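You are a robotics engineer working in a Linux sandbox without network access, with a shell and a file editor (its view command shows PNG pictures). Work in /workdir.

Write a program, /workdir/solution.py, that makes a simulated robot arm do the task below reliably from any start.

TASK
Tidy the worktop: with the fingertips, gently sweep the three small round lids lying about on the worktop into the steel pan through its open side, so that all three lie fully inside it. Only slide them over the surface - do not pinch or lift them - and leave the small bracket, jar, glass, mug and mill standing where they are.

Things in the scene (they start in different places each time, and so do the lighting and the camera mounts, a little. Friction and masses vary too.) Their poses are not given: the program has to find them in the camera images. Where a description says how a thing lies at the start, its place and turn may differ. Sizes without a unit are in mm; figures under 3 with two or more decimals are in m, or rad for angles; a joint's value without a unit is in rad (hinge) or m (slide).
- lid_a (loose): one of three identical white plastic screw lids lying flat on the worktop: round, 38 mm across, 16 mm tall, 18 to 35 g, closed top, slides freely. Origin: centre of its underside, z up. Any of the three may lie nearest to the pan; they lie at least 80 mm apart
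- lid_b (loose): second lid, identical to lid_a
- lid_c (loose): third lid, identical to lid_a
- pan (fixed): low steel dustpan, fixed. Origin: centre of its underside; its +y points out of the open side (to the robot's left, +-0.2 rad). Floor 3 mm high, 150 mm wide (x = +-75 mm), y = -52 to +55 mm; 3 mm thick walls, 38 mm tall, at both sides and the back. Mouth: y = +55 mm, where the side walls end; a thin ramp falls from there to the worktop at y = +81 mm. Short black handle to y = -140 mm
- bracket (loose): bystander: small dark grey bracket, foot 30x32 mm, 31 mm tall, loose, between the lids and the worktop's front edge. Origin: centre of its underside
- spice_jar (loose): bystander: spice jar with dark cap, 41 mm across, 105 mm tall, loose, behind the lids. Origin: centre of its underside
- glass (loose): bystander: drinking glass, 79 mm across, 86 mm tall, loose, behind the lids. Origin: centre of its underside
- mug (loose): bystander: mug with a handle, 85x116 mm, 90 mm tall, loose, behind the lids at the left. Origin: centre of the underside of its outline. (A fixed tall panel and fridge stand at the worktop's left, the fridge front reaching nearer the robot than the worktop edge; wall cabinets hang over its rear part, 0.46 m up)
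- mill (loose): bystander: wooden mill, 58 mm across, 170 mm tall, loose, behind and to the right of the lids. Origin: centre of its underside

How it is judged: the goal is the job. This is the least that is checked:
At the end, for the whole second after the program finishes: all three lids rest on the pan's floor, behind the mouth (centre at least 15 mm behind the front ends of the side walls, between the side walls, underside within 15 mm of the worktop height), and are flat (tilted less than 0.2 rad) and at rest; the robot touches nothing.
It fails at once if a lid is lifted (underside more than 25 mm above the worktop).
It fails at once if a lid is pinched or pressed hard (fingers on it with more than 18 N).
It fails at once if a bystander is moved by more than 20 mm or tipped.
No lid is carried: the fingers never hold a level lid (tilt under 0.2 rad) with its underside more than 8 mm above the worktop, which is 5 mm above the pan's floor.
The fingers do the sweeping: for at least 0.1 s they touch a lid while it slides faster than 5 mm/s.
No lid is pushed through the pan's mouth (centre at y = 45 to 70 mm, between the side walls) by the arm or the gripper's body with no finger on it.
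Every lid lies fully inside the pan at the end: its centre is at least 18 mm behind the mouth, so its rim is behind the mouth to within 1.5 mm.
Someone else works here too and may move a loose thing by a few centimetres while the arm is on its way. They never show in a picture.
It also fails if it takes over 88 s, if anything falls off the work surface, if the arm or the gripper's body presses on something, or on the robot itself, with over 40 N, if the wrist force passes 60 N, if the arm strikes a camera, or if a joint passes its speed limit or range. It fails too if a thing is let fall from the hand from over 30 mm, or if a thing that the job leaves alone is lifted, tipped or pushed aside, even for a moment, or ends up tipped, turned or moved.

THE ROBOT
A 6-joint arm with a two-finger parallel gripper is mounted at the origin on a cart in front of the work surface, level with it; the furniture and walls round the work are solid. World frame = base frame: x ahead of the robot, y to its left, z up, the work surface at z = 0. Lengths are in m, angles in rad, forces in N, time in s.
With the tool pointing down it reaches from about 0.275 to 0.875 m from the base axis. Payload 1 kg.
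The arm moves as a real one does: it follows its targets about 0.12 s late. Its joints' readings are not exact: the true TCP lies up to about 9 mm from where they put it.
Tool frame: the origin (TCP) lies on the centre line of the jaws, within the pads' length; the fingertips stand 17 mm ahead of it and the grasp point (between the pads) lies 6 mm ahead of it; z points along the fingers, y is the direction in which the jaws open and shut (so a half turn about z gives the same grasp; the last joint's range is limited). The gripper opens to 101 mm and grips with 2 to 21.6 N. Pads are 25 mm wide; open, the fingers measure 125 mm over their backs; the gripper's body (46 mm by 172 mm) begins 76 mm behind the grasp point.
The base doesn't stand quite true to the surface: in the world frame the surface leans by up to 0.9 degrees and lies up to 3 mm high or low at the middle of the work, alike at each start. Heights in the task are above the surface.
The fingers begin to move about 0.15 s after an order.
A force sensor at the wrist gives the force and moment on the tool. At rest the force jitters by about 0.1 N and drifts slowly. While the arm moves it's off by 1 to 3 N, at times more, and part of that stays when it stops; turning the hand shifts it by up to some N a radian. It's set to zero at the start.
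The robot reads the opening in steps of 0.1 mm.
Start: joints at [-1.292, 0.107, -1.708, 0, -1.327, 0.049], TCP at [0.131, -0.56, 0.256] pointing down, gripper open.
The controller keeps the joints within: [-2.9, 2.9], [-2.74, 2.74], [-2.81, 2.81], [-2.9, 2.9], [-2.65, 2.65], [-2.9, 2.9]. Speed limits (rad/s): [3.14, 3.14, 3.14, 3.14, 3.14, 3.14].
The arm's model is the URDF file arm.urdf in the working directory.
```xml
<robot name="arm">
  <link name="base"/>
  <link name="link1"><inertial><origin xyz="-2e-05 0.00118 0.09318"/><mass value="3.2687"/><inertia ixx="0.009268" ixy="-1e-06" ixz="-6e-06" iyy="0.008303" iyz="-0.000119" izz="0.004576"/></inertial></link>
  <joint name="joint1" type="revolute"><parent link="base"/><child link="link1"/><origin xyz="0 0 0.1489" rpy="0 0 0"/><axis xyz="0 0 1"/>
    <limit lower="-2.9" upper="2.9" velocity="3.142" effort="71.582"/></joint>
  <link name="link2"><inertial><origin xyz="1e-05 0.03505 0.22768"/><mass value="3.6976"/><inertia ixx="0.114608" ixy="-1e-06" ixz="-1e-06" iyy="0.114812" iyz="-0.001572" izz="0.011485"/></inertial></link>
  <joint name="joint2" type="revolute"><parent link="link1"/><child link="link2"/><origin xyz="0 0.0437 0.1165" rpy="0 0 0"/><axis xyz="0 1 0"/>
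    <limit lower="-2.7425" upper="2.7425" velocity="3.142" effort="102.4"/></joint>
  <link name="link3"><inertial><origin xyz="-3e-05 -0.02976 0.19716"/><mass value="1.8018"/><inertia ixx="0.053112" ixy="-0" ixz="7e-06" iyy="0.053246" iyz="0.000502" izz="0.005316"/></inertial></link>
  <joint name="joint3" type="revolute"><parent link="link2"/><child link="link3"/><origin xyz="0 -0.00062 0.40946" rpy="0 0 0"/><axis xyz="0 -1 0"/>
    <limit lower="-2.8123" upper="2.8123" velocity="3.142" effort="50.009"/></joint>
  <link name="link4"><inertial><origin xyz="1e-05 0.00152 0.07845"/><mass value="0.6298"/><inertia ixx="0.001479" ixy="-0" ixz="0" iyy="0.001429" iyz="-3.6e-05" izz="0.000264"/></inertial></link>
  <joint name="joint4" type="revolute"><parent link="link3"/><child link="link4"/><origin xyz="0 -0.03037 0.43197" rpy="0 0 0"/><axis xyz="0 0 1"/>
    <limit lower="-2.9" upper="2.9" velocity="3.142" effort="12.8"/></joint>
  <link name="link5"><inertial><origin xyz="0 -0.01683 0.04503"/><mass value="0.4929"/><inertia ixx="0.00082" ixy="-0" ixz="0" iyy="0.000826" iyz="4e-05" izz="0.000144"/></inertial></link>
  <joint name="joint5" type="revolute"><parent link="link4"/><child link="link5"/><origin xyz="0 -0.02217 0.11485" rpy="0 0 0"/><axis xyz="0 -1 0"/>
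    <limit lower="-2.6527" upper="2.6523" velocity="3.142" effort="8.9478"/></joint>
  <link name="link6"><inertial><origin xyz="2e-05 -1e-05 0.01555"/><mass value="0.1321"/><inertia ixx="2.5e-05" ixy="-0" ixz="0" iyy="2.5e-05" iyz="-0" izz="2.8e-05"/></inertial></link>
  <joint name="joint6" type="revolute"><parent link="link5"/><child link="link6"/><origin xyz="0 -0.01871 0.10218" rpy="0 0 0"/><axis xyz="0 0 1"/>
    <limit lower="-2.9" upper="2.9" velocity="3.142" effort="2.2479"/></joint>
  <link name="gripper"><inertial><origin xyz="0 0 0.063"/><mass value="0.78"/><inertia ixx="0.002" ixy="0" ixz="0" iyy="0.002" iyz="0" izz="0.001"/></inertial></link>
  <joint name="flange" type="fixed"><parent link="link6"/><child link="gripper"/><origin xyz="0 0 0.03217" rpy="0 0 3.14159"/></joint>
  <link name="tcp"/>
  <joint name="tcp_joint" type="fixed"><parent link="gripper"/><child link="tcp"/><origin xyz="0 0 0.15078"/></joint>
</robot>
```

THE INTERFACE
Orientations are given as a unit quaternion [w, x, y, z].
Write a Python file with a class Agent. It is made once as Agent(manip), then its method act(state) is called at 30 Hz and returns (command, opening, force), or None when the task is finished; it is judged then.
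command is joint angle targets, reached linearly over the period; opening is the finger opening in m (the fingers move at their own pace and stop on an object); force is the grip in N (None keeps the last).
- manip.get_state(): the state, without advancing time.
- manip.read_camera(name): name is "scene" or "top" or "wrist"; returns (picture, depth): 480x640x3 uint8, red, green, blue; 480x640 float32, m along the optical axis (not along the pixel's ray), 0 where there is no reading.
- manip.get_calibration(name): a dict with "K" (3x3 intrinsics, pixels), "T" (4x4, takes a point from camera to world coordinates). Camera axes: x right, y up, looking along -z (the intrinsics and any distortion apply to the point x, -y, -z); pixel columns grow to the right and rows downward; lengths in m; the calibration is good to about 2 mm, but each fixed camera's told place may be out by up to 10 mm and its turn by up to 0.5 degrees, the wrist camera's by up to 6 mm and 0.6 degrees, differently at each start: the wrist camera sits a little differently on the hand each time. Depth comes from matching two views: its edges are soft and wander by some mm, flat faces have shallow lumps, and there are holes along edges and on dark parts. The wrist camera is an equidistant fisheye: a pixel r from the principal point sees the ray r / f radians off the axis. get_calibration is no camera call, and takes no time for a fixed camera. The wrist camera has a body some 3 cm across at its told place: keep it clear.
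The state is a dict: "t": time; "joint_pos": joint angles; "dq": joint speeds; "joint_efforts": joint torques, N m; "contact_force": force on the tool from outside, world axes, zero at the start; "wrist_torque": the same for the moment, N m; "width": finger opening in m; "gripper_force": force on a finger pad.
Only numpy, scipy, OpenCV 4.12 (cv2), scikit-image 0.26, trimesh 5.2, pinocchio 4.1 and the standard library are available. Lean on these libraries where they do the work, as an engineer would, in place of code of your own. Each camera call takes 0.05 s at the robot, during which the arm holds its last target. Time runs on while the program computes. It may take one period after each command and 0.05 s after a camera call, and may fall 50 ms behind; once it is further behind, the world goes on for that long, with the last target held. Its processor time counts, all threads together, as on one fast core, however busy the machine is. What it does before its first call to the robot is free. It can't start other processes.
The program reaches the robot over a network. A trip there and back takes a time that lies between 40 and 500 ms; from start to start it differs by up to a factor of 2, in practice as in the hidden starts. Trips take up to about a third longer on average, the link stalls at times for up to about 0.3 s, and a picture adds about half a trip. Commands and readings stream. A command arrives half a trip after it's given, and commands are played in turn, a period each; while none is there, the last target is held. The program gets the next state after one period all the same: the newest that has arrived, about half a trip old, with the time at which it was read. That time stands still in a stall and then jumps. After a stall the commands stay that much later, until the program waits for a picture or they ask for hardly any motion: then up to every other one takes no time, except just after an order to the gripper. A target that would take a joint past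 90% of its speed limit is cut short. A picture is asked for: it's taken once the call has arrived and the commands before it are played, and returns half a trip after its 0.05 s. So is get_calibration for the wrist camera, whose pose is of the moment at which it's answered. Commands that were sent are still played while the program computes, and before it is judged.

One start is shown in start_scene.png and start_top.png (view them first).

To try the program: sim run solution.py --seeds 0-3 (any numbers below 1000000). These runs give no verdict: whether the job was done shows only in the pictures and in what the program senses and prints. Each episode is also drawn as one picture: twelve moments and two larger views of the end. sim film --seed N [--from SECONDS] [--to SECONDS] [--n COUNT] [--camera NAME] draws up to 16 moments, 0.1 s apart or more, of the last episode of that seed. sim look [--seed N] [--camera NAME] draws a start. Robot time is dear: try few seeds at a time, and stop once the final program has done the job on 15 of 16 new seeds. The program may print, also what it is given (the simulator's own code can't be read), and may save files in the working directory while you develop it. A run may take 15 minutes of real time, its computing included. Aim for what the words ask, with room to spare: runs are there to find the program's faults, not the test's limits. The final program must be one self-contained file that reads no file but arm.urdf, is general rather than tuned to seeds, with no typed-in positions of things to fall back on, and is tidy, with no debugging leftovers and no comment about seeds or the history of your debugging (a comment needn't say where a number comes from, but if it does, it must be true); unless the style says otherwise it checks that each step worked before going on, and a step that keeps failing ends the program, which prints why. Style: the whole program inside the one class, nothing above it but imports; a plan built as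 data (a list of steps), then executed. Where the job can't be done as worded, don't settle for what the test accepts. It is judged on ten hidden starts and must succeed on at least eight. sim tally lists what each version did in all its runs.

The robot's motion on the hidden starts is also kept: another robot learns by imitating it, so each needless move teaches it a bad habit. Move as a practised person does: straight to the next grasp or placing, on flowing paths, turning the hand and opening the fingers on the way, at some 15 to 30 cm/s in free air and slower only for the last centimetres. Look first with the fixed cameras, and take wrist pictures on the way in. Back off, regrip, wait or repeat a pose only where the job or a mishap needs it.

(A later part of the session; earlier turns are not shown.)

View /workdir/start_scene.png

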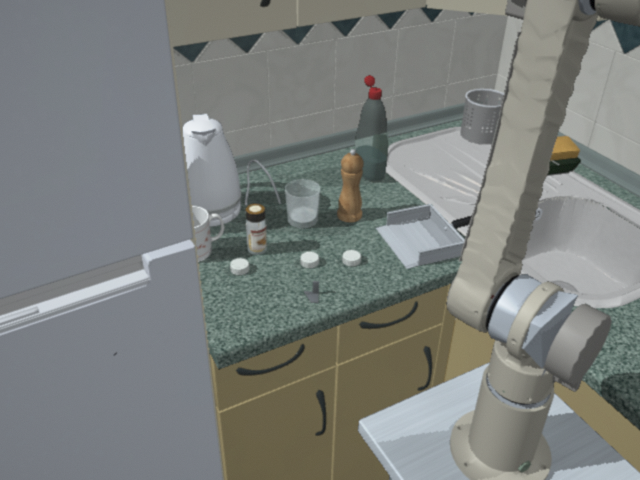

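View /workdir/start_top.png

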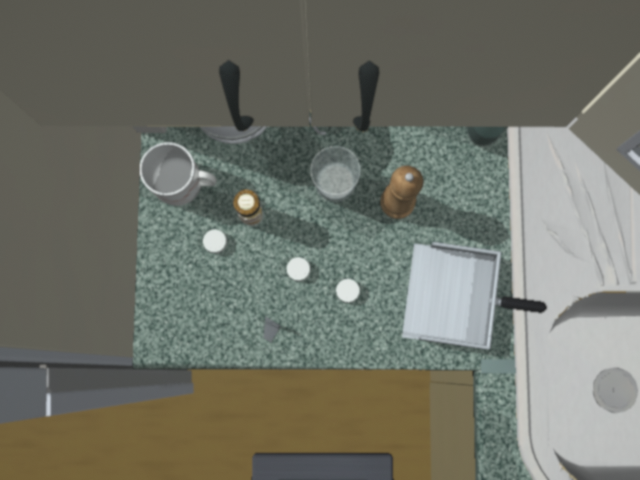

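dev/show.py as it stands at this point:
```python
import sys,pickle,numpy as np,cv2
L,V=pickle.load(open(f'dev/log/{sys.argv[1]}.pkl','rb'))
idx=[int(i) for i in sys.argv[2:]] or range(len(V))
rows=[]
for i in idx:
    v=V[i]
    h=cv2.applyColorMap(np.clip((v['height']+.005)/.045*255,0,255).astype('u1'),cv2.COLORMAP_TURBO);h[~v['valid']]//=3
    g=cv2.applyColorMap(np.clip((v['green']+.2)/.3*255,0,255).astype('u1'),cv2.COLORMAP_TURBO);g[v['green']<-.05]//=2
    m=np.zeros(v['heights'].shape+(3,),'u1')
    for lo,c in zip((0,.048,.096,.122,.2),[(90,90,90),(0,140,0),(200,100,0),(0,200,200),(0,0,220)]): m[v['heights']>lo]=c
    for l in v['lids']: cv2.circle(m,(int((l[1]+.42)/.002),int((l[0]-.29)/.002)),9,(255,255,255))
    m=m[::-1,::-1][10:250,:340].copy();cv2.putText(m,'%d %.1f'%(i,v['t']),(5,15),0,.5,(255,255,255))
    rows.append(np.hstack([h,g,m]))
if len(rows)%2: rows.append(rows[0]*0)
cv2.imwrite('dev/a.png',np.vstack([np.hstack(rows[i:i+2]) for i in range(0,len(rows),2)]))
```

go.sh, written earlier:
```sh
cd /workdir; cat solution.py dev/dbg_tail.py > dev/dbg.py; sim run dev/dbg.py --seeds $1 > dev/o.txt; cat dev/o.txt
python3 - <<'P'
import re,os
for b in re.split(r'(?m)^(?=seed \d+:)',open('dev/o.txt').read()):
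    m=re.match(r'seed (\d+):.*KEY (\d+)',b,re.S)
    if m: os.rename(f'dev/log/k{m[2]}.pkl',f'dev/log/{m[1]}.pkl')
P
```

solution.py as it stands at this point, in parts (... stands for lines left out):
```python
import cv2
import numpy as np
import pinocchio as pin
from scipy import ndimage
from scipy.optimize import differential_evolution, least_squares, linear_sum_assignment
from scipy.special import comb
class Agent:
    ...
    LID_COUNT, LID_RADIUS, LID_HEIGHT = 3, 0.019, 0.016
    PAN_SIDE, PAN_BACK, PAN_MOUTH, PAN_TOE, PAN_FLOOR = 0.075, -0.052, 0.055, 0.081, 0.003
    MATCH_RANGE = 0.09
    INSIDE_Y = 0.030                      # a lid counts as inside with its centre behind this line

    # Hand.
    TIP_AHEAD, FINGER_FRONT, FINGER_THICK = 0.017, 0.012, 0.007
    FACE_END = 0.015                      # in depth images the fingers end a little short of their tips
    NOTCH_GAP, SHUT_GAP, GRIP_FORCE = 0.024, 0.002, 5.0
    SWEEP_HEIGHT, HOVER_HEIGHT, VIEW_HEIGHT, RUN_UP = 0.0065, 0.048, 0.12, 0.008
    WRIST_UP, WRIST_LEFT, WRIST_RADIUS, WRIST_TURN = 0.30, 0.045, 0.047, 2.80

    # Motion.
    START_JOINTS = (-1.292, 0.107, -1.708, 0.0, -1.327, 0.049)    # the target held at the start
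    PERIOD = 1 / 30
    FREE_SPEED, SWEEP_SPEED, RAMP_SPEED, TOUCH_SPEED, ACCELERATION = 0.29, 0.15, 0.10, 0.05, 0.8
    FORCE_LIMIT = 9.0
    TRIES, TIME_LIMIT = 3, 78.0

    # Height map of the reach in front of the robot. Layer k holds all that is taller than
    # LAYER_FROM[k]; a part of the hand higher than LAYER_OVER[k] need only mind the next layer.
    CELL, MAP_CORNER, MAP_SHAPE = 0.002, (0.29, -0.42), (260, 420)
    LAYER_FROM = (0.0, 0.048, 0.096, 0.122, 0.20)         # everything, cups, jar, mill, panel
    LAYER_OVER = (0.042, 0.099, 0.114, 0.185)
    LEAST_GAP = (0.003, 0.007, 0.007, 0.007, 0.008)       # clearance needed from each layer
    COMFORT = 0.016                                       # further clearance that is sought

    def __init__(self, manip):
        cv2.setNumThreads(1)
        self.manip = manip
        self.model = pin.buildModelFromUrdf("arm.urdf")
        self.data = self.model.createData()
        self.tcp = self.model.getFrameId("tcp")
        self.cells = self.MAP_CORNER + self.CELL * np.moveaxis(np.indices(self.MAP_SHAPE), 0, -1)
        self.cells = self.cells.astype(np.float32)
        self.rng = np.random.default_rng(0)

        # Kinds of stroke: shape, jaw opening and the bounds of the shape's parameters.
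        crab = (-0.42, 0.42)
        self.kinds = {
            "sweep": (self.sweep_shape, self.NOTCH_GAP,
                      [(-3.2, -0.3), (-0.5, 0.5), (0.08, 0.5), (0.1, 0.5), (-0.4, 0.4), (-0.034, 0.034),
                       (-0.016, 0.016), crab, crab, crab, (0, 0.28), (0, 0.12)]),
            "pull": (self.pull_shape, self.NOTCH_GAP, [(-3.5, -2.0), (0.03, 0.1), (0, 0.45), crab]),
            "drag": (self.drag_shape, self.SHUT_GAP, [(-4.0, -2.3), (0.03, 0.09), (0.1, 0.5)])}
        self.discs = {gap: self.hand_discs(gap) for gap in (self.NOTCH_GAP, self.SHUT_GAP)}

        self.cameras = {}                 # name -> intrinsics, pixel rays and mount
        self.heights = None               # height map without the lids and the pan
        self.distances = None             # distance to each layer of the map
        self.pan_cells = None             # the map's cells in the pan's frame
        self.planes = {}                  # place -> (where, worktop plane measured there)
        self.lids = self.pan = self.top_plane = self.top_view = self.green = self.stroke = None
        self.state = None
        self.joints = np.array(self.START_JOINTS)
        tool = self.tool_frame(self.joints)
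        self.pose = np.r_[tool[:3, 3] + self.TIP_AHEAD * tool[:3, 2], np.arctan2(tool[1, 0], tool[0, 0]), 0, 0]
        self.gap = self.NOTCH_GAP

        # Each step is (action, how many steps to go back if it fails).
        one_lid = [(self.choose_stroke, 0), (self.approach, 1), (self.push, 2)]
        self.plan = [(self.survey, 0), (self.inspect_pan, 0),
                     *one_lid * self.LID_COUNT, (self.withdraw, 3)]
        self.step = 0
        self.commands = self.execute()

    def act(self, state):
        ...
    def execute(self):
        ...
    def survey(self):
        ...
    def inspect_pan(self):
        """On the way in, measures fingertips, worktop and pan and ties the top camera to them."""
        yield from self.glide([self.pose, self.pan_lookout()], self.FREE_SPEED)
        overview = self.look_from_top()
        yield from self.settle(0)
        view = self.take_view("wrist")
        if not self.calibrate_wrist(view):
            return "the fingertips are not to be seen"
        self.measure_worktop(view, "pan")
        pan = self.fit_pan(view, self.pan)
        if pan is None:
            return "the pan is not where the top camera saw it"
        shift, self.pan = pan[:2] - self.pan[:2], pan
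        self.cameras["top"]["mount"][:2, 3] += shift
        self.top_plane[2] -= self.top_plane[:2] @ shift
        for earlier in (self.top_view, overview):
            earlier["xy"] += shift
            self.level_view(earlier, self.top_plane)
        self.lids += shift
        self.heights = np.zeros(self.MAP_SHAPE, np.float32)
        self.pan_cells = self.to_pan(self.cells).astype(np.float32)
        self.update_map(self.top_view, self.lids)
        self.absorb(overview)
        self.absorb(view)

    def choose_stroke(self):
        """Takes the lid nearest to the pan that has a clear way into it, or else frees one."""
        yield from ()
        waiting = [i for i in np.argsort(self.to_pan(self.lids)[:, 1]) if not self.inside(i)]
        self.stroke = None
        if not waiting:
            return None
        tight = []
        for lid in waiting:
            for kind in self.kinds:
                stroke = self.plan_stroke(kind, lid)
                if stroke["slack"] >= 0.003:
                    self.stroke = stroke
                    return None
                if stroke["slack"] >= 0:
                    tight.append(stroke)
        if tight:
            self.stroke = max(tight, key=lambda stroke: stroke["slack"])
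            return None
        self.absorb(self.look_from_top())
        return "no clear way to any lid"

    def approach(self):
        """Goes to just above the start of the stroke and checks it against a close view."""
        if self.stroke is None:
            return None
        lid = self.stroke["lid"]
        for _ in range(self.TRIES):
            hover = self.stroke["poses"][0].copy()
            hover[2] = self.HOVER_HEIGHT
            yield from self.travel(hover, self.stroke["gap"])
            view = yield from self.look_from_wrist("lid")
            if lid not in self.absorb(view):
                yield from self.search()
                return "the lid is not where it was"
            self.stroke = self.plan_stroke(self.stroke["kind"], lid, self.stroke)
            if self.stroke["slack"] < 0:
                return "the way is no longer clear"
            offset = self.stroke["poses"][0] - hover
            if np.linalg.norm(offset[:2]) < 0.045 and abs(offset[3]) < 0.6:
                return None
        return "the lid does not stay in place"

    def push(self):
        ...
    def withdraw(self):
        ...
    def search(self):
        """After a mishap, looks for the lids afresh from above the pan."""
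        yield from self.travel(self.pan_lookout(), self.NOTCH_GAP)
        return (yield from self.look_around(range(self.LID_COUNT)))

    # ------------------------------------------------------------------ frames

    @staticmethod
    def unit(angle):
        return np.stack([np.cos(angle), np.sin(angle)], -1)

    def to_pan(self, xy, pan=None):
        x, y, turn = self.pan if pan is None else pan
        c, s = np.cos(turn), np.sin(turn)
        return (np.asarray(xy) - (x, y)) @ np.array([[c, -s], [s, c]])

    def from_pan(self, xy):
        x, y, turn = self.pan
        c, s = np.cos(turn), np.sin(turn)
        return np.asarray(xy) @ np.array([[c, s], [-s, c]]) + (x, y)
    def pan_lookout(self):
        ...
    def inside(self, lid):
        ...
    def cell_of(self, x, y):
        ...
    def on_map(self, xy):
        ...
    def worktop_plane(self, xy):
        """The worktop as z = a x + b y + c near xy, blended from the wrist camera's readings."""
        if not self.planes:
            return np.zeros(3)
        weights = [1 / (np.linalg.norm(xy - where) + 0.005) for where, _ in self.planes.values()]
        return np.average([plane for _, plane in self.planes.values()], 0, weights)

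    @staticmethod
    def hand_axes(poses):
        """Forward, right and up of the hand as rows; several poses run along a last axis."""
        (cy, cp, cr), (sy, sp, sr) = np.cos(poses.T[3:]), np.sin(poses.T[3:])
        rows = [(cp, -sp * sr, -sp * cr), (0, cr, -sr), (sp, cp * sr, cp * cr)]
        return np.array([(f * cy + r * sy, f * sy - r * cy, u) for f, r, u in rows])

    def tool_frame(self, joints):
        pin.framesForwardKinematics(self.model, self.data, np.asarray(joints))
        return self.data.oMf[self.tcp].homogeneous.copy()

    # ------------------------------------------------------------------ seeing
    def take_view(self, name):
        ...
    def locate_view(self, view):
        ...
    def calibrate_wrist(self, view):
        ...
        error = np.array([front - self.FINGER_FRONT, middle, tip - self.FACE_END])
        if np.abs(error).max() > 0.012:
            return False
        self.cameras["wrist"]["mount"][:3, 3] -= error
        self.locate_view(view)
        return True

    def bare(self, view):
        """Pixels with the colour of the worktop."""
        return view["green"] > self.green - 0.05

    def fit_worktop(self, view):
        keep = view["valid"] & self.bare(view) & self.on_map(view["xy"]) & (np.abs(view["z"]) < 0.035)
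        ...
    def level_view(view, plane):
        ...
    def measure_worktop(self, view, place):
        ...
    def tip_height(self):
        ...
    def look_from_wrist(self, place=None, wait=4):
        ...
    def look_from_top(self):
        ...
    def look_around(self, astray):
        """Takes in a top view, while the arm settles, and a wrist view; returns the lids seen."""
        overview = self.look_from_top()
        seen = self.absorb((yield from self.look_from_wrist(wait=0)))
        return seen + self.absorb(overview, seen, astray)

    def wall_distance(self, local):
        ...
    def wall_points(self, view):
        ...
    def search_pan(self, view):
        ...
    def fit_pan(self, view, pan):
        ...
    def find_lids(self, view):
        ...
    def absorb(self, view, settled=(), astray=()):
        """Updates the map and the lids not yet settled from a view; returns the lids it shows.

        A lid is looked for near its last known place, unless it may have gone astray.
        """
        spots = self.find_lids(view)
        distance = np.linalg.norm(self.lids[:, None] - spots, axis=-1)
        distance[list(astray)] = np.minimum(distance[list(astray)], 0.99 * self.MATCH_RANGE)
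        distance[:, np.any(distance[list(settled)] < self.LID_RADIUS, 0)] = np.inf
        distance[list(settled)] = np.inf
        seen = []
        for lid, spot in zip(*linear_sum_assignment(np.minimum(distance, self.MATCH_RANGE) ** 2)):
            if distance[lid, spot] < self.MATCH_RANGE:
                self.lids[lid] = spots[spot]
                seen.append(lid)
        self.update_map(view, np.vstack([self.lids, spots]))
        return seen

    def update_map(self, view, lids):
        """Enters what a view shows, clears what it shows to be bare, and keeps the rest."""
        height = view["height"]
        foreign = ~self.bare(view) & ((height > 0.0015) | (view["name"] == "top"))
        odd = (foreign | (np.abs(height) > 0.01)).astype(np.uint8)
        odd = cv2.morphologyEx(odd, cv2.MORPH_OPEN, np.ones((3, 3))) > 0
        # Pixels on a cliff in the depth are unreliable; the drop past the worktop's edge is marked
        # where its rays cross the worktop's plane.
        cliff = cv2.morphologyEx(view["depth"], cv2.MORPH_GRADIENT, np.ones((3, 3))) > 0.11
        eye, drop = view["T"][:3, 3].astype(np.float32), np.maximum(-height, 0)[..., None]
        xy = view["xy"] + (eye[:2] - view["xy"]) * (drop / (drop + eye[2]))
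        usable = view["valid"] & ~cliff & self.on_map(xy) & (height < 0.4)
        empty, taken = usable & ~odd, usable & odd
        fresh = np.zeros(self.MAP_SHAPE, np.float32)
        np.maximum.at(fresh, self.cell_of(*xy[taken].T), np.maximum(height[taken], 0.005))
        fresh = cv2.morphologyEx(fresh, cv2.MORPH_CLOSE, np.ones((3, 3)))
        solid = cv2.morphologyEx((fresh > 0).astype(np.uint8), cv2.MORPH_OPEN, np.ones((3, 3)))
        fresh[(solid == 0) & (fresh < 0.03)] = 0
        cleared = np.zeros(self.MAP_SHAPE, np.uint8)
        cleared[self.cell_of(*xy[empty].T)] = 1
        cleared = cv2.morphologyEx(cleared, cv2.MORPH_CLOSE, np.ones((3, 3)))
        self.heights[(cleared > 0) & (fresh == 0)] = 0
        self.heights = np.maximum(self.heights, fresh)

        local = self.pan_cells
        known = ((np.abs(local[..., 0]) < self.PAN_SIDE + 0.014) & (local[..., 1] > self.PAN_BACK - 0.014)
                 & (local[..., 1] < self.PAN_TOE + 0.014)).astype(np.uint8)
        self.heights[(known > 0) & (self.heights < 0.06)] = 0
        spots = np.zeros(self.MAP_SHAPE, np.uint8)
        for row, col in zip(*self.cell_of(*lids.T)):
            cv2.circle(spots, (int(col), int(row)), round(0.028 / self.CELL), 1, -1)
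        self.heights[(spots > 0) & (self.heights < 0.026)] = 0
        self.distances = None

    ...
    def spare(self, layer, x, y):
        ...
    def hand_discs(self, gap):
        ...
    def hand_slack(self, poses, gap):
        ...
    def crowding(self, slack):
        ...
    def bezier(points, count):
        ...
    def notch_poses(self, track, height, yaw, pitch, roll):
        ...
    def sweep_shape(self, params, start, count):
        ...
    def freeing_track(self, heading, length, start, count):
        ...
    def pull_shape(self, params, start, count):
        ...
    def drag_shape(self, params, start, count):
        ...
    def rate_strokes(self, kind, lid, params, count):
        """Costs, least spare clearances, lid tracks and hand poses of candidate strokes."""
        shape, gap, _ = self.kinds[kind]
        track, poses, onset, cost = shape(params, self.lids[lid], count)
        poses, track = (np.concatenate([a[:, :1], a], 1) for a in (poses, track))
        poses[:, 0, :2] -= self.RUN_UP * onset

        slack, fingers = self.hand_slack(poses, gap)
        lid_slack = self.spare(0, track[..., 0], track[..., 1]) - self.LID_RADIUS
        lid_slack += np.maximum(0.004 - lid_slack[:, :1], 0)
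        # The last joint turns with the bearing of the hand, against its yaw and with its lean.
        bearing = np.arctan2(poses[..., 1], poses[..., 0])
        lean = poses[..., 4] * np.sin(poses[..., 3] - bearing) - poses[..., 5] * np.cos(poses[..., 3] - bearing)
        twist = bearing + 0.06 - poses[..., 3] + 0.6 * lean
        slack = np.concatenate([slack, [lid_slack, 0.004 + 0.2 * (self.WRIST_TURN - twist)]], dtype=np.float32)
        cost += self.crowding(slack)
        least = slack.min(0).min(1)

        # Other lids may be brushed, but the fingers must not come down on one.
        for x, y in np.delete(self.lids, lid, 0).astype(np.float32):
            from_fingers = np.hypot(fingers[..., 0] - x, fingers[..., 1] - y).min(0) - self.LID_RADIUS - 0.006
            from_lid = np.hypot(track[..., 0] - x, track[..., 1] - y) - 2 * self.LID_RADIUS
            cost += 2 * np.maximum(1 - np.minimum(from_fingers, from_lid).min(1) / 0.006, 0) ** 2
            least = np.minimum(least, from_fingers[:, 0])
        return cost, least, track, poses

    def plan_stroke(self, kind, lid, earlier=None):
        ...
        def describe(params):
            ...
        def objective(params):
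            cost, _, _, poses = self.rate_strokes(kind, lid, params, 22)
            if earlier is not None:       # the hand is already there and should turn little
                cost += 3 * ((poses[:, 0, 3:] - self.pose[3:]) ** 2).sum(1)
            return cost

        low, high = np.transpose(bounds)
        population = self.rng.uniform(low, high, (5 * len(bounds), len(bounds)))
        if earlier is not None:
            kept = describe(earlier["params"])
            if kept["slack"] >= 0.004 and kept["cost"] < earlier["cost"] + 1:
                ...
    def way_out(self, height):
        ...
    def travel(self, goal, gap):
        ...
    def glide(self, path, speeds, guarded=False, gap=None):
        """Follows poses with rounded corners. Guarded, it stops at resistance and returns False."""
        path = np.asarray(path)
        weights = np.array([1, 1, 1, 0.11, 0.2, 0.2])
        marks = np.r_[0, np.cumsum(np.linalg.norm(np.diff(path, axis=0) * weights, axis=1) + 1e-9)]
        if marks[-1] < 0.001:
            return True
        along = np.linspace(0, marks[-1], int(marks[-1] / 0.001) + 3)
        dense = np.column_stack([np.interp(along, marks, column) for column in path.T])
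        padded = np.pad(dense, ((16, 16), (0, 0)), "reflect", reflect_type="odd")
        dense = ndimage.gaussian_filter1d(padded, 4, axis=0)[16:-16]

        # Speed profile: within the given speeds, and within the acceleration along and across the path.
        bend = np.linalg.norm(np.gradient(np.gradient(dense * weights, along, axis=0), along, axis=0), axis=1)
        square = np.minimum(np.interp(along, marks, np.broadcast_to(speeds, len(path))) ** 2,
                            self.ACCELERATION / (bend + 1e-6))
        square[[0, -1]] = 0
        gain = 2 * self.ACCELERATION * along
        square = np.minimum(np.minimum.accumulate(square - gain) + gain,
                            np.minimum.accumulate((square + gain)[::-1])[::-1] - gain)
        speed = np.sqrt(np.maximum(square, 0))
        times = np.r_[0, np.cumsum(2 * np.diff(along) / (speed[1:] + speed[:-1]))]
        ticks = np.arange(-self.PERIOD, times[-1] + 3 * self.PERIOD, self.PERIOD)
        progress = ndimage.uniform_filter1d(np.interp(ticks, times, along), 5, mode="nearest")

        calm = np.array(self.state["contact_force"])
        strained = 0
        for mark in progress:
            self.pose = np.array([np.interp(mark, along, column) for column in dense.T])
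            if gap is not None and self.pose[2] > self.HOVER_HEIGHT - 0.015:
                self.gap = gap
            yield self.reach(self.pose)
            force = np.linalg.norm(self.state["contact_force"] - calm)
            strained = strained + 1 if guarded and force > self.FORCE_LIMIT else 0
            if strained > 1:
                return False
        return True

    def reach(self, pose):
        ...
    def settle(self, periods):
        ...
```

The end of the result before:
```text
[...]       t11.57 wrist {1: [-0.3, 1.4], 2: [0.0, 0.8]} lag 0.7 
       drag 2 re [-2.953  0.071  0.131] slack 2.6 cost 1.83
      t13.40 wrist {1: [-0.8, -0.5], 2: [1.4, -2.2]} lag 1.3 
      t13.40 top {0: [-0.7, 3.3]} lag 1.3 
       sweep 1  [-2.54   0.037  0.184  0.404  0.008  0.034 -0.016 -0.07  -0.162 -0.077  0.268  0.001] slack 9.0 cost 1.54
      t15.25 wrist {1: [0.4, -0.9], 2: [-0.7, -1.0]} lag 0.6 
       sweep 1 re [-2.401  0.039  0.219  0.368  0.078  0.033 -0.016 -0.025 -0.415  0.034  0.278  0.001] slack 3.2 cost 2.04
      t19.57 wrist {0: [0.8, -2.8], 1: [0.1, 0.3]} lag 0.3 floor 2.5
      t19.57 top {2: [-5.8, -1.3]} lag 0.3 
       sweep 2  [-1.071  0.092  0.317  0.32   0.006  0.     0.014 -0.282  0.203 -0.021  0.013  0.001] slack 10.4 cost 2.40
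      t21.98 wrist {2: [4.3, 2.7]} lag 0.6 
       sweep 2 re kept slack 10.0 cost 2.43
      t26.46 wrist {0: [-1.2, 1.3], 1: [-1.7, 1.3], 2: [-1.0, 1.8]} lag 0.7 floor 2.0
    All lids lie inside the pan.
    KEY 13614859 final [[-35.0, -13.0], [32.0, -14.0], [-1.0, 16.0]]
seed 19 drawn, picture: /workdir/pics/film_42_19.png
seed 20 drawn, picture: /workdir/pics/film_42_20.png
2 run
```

```bash
cd /workdir; python3 dev/show.py 23 0 1 2 4 7 8; cp dev/a.png dev/c.png;  python3 dev/show.py 19 1 2 5 7 8 9; cp dev/a.png dev/d.png; python3 dev/show.py 20 4 5; python3 -c "
import cv2,numpy as np
cv2.imwrite('dev/a.png',np.vstack([cv2.imread('dev/%s.png'%k) for k in 'cda']))"
```

View /workdir/dev/a.png

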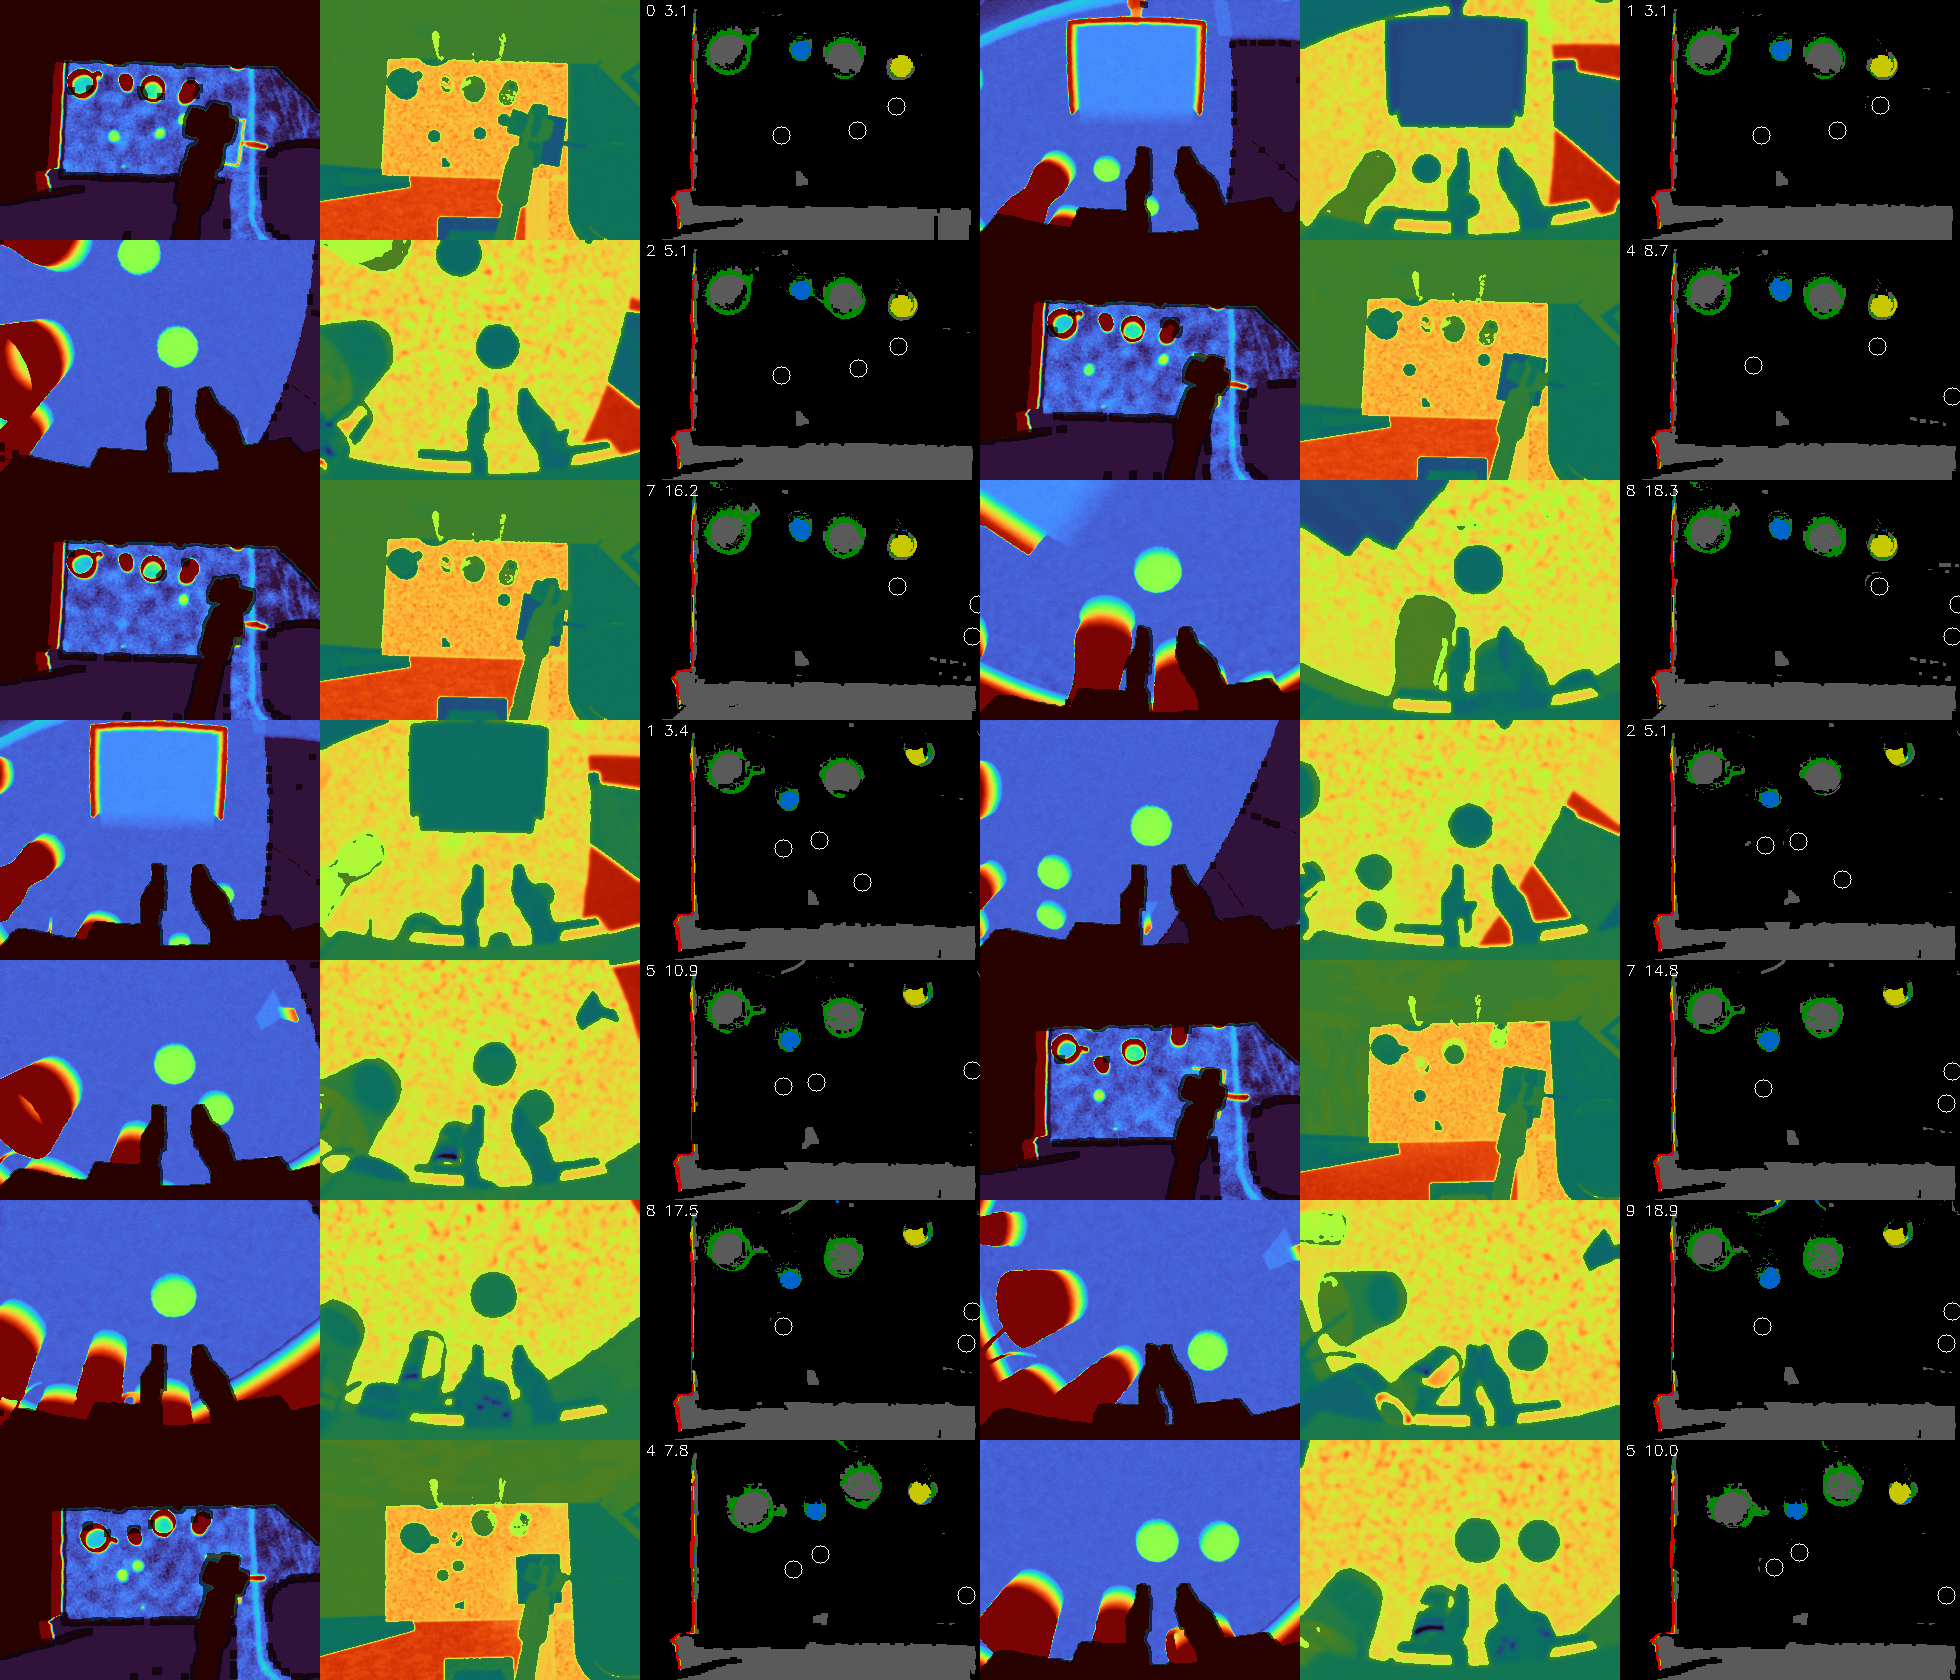

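```bash
cd /workdir; python3 - <<'E'
s=open('solution.py').read()
def rep(a,b):
    global s
    assert s.count(a)==1,a
    s=s.replace(a,b)
def between(a,b,new):
    global s
    i=s.index(a);j=s.index(b,i);s=s[:i]+new+s[j:]
between('        # Pixels on a cliff','        empty, taken','''        # Depth is unreliable on cliffs and in the shadow of a lid. The drop past the worktop's
        # edge is marked where its rays cross the worktop's plane.
        steep = (0.04 if view["name"] == "wrist" else 0.085) * view["depth"]
        unsure = cv2.morphologyEx(view["depth"], cv2.MORPH_GRADIENT, np.ones((3, 3))) > steep
        x, y = cv2.split(self.up_the_rays(view, self.LID_HEIGHT))
        for lid_x, lid_y in lids.astype(np.float32):
            unsure |= odd & (height < 0.026) & ((x - lid_x) ** 2 + (y - lid_y) ** 2 < 0.026 ** 2)
        xy = self.up_the_rays(view, 0)
        usable = view["valid"] & ~unsure & self.on_map(xy) & (height < 0.4)
''')
rep('''    def update_map(''','''    @staticmethod
    def up_the_rays(view, height):
        """Where the points of a view lie once those below a height are moved up their rays to it."""
        eye, below = view["T"][:3, 3].astype(np.float32), np.maximum(height - view["height"], 0)[..., None]
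        return view["xy"] + (eye[:2] - view["xy"]) * (below / (below + eye[2] - height))

    def update_map(''')
rep('''                seen.append(lid)
''','''                seen.append(lid)
                if view["name"] == "top":
                    self.top_lids[lid] = spots[spot]
''')
rep('''        self.lids += shift
''','''        self.lids += shift
        self.top_lids = dict(enumerate(self.lids.copy()))
''')
rep('''        self.planes = {} ''','''        self.top_lids = {}                # where the top camera last saw each lid
        self.planes = {} ''')
rep('''            self.stroke = self.plan_stroke(self.stroke["kind"], lid, self.stroke)
''','''            self.align_top(lid)
            self.stroke = self.plan_stroke(self.stroke["kind"], lid, self.stroke)
''')
rep('''    def bare(self''','''    def align_top(self, lid):
        """Turns the top camera about the pan to agree with a close view of a lid that has not moved."""
        told = self.top_lids.pop(lid, None)
        if told is None or np.linalg.norm(self.lids[lid] - told) > 0.012:
            return
        lever, miss = told - self.pan[:2], self.lids[lid] - told
        angle = (lever[0] * miss[1] - lever[1] * miss[0]) / (lever @ lever + 0.12 ** 2)
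        turn = np.eye(4)
        turn[:2, :2] = pin.rpy.rpyToMatrix(0, 0, angle)[:2, :2]
        turn[:2, 3] = self.pan[:2] - turn[:2, :2] @ self.pan[:2]
        self.cameras["top"]["mount"] = turn @ self.cameras["top"]["mount"]
        self.top_plane = self.top_plane @ np.linalg.inv(turn)[np.ix_((0, 1, 3), (0, 1, 3))]
        self.top_lids.clear()

    def bare(self''')
rep('''        return seen + self.absorb(overview, seen, astray)''','''        stowed = [lid for lid in range(self.LID_COUNT) if self.inside(lid) and lid not in astray]
        return seen + self.absorb(overview, seen + stowed, astray)''')
rep('(0.003, 0.007, 0.007, 0.007, 0.008)','(0.002, 0.004, 0.004, 0.004, 0.006)')
rep('''    COMFORT = 0.016                                       # further clearance that is sought''','''    AMPLE, COMFORT = 0.005, 0.019                         # further clearance that is enough, and that is sought''')
rep('if stroke["slack"] >= 0.003:','if stroke["slack"] >= self.AMPLE:')
rep('kept["slack"] >= 0.004','kept["slack"] >= self.AMPLE')
rep('np.maximum(0.004 - lid_slack','np.maximum(self.AMPLE + 0.001 - lid_slack')
rep('0.004 + 0.2 * (self.WRIST_TURN','self.AMPLE + 0.2 * (self.WRIST_TURN')
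rep('np.minimum(least, from_fingers[:, 0])','np.minimum(least, from_fingers[:, 0] + 0.001)')
rep('0.048, 0.12, 0.008','0.048, 0.12, 0.007')
rep('[1, 1, 1, 0.11, 0.2, 0.2]','[1, 1, 1, 0.17, 0.3, 0.3]')
open('solution.py','w').write(s)
E
bash dev/go.sh 23; bash dev/go.sh 19-21
```

```text
seed 23: ran (21.19 s, 1.38 s of it while the program computed)
  peaks (forces smoothed over 0.04 s; joint_speed as a share of its limit): {'wrist_N': 1.52, 'joint_speed': 0.47}; upsets: ['lid_a was moved 27 mm at 4.0 s']
  printed:
      t3.10 top {0: [0.2, 0.4], 1: [0.4, 0.2]} lag 1.1 
      t3.10 wrist {2: [2.1, -5.9]} lag 0.3 floor 3.0
       sweep 2  [-2.769 -0.098  0.37   0.286 -0.065 -0.034 -0.016 -0.112 -0.068 -0.191  0.27   0.001] slack -2.0 cost 2.56
       pull 2  [-2.898  0.064  0.278  0.009] slack -2.0 cost 2.86
       drag 2  [-2.38   0.072  0.497] slack 0.2 cost 4.61
       sweep 1  [-1.708 -0.041  0.243  0.297  0.002 -0.033 -0.016  0.178  0.061 -0.008  0.01   0.002] slack 11.0 cost 0.40
      t5.02 wrist {1: [3.0, 0.1], 2: [-0.6, 3.1]} lag 0.3 
       sweep 1 re kept slack 9.0 cost 0.51
      t8.63 wrist {1: [-0.1, 0.1]} lag 0.2 floor 3.4
      t8.63 top {0: [23.9, 15.9], 2: [0.7, 2.1]} lag 0.2 
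       sweep 2  [-2.503  0.057  0.427  0.208 -0.005  0.033 -0.016 -0.37  -0.381 -0.045  0.274  0.001] slack 0.0 cost 1.89
       pull 2  [-2.924  0.061  0.254  0.033] slack 0.0 cost 1.85
       drag 2  [-2.458  0.067  0.487] slack -1.0 cost 4.33
       sweep 0  [-1.661  0.114  0.294  0.15   0.111  0.033 -0.015  0.058  0.099  0.082  0.001  0.001] slack 13.0 cost 1.49
      t11.35 wrist {0: [-1.1, 1.9]} lag 0.6 
       sweep 0 re kept slack 13.0 cost 1.50
      t16.37 wrist {0: [-0.2, 0.1], 1: [-0.4, 1.2]} lag 0.3 floor 3.6
      t16.37 top {2: [-1.1, -0.9]} lag 0.4 
       sweep 2  [-2.712  0.015  0.272  0.34   0.047 -0.002  0.015 -0.175 -0.209 -0.266  0.272  0.001] slack 0.0 cost 3.05
       pull 2  [-2.889  0.062  0.254 -0.005] slack 0.0 cost 1.79
       drag 2  [-2.396  0.072  0.492] slack 0.6 cost 4.01
      t18.61 wrist {2: [1.3, -3.7]} lag 0.9 
       drag 2 re [-2.37   0.073  0.498] slack -1.0 cost 5.15
    approach: the way is no longer clear
       sweep 2  [-2.548 -0.019  0.471  0.172 -0.027 -0.002  0.015 -0.326 -0.054 -0.104  0.268  0.   ] slack -1.0 cost 3.63
       pull 2  [-2.884  0.064  0.225  0.008] slack -0.8 cost 2.33
       drag 2  [-3.999  0.086  0.478] slack -5.4 cost 5.91
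      t18.99 top {1: [-3.1, 1.4]} lag 0.1 
    choose_stroke: no clear way to any lid
       sweep 2  [-2.562 -0.037  0.432  0.256  0.014 -0.002  0.012 -0.297 -0.068 -0.08   0.278  0.005] slack -1.0 cost 3.63
       pull 2  [-2.86   0.065  0.224 -0.018] slack -0.8 cost 2.33
       drag 2  [-2.37   0.056  0.499] slack -1.0 cost 5.30
      t19.42 top {1: [0.4, 2.3]} lag 0.0 
    choose_stroke: no clear way to any lid
       sweep 2  [-2.625 -0.092  0.499  0.115 -0.063 -0.001  0.013 -0.252 -0.247 -0.016  0.268  0.001] slack -1.0 cost 3.61
       pull 2  [-2.892  0.066  0.224  0.015] slack -0.8 cost 2.34
       drag 2  [-2.378  0.058  0.494] slack -1.0 cost 5.29
      t19.83 top {1: [-2.4, -0.4]} lag 0.0 
    choose_stroke: no clear way to any lid
    Stopped at choose_stroke: it keeps failing.
    KEY 13616879 final [[33.0, -15.0], [-40.0, -12.0], [42.0, 146.0]]
seed 23 drawn, picture: /workdir/pics/film_43_23.png
1 run
seed 19: ran (27.28 s, 1.07 s of it while the program computed)
  peaks (forces smoothed over 0.04 s; joint_speed as a share of its limit): {'wrist_N': 2.72, 'joint_speed': 0.37}
  printed:
      t3.48 top {0: [-0.5, -0.7], 1: [-1.0, -0.2], 2: [0.6, 0.7]} lag 1.4 
      t3.48 wrist {2: [7.0, -5.7]} lag 0.7 floor 3.0
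       sweep 0  [-1.159 -0.057  0.289  0.383 -0.05  -0.031 -0.016 -0.121 -0.279  0.132  0.001  0.   ] slack 13.1 cost 0.33
      t5.23 wrist {0: [4.8, 0.3], 1: [7.1, -3.6], 2: [-2.1, 2.6]} lag 1.2 
       sweep 0 re kept slack 13.1 cost 0.31
      t8.63 wrist {0: [-0.5, -0.0]} lag 0.1 floor 1.7
      t8.63 top {1: [-1.1, 3.9], 2: [-0.4, 3.1]} lag 0.2 
       sweep 2  [-2.205  0.097  0.265  0.2   -0.078  0.033 -0.016  0.045 -0.379  0.226  0.062  0.018] slack 6.6 cost 1.23
      t10.79 wrist {1: [1.1, -0.4], 2: [-0.3, -0.1]} lag 0.5 
       sweep 2 re kept slack 5.4 cost 1.60
      t15.18 wrist {0: [0.6, 1.0], 2: [-0.1, -0.4]} lag 0.2 floor 1.7
      t15.18 top {1: [-1.4, 0.8]} lag 0.3 
       sweep 1  [-1.711  0.108  0.456  0.189 -0.036  0.002  0.015  0.418 -0.074  0.118  0.001  0.103] slack 1.0 cost 3.77
       pull 1  [-2.52   0.047  0.371  0.016] slack 13.8 cost 1.10
      t17.88 wrist {1: [-0.3, -0.7]} lag 2.5 
       pull 1 re kept slack 13.8 cost 1.10
      t19.45 wrist {1: [-0.1, -0.2]} lag 0.8 
      t19.45 top {} lag 0.9 
       sweep 1  [-1.452  0.075  0.347  0.192 -0.022  0.002  0.014  0.046 -0.262  0.238  0.002  0.002] slack 22.0 cost 2.33
      t21.48 wrist {1: [1.1, 0.4]} lag 0.6 
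       sweep 1 re kept slack 21.0 cost 2.33
      t25.89 wrist {0: [-1.6, 0.1], 1: [-1.9, 0.4], 2: [-2.2, 0.9]} lag 0.8 floor 1.5
    All lids lie inside the pan.
    KEY 13591496 final [[-33.0, -15.0], [-0.0, 14.0], [31.0, -16.0]]
seed 20: ran (22.82 s, 0.81 s of it while the program computed)
  peaks (forces smoothed over 0.04 s; joint_speed as a share of its limit): {'wrist_N': 2.68, 'joint_speed': 0.36}; upsets: ['lid_a was moved 26 mm at 2.7 s']
  printed:
      t3.19 top {0: [-0.5, -0.5], 1: [-21.0, 13.7], 2: [0.4, 0.3]} lag 1.3 
      t3.19 wrist {} lag 0.6 floor 3.0
       sweep 0  [-1.81  -0.057  0.338  0.244  0.004 -0.034 -0.015  0.043  0.001 -0.135  0.002  0.   ] slack 14.2 cost -0.16
      t4.75 wrist {0: [3.5, 0.2]} lag 0.3 
       sweep 0 re kept slack 14.2 cost -0.14
      t7.80 wrist {0: [0.1, 0.1]} lag 0.2 floor 3.1
      t7.80 top {1: [3.8, -0.1], 2: [4.5, -0.5]} lag 0.3 
       sweep 1  [-2.567  0.029  0.212  0.324  0.04   0.034 -0.016 -0.044 -0.198 -0.027  0.242  0.   ] slack 12.3 cost 1.43
      t10.05 wrist {1: [0.7, 1.0], 2: [0.8, -0.4]} lag 0.7 
       sweep 1 re kept slack 12.3 cost 1.44
      t14.67 wrist {0: [0.4, 0.9], 1: [-0.1, 0.3]} lag 0.3 floor 2.4
      t14.67 top {2: [-0.5, -0.3]} lag 0.3 
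       sweep 2  [-1.763  0.     0.196  0.215  0.005  0.001  0.014  0.098  0.016 -0.041  0.063  0.066] slack 15.4 cost 2.66
      t16.97 wrist {2: [-0.1, 2.0]} lag 0.4 
       sweep 2 re kept slack 15.0 cost 2.68
      t21.43 wrist {0: [0.1, 0.5], 1: [0.4, 1.2], 2: [0.3, 1.2]} lag 0.1 floor 3.3
    All lids lie inside the pan.
    KEY 13614859 final [[-33.0, -13.0], [34.0, -14.0], [1.0, 15.0]]
seed 21: ran (25.6 s, 1.21 s of it while the program computed)
  peaks (forces smoothed over 0.04 s; joint_speed as a share of its limit): {'wrist_N': 2.65, 'joint_speed': 0.37}
  printed:
      t3.30 top {1: [0.1, 0.1], 2: [0.8, -0.9]} lag 1.0 
      t3.30 wrist {1: [0.7, -3.7]} lag 0.6 floor 3.0
       sweep 0  [-1.037 -0.073  0.262  0.389 -0.055 -0.034 -0.016 -0.171 -0.072  0.061  0.     0.   ] slack 12.8 cost 0.10
      t5.07 wrist {0: [1.5, -2.1], 1: [-0.7, 1.6], 2: [1.4, -4.4]} lag 1.1 
       sweep 0 re kept slack 12.8 cost 0.09
      t8.38 wrist {0: [-0.5, -0.3]} lag 0.1 floor 2.5
      t8.38 top {1: [0.9, 2.0], 2: [-1.1, 3.9]} lag 0.2 
       sweep 1  [-1.884  0.126  0.232  0.308  0.066  0.034 -0.016  0.379 -0.36   0.24   0.002  0.001] slack 12.2 cost 0.44
      t10.43 wrist {1: [0.0, -0.8], 2: [1.2, -3.1]} lag 0.6 
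       sweep 1 re kept slack 11.0 cost 0.51
      t13.80 wrist {0: [0.5, 0.9], 1: [-0.5, -0.1]} lag 0.2 floor 2.7
      t13.80 top {2: [-2.0, 3.3]} lag 0.3 
       sweep 2  [-2.161 -0.038  0.312  0.379  0.017 -0.001  0.014  0.419 -0.391  0.121  0.152  0.114] slack 4.6 cost 3.54
       pull 2  [-2.553  0.058  0.398 -0.007] slack 9.4 cost 1.37
      t16.37 wrist {2: [0.6, -2.5]} lag 1.0 
       pull 2 re kept slack 8.6 cost 1.40
      t18.04 wrist {2: [-0.3, -0.4]} lag 0.9 
      t18.04 top {} lag 1.0 
       sweep 2  [-1.89   0.2    0.191  0.36   0.116 -0.     0.013  0.085  0.111 -0.109  0.004  0.004] slack 16.2 cost 2.28
      t19.84 wrist {2: [2.3, 2.4]} lag 0.8 
       sweep 2 re kept slack 13.0 cost 2.38
      t24.18 wrist {0: [-0.4, -0.1], 1: [0.0, 0.3], 2: [-0.5, 0.9]} lag 0.1 floor 3.3
    All lids lie inside the pan.
    KEY 13722083 final [[-34.0, -16.0], [33.0, -16.0], [-1.0, 13.0]]
seed 19 drawn, picture: /workdir/pics/film_46_19.png
seed 20 drawn, picture: /workdir/pics/film_46_20.png
seed 21 drawn, picture: /workdir/pics/film_46_21.png
3 run
```

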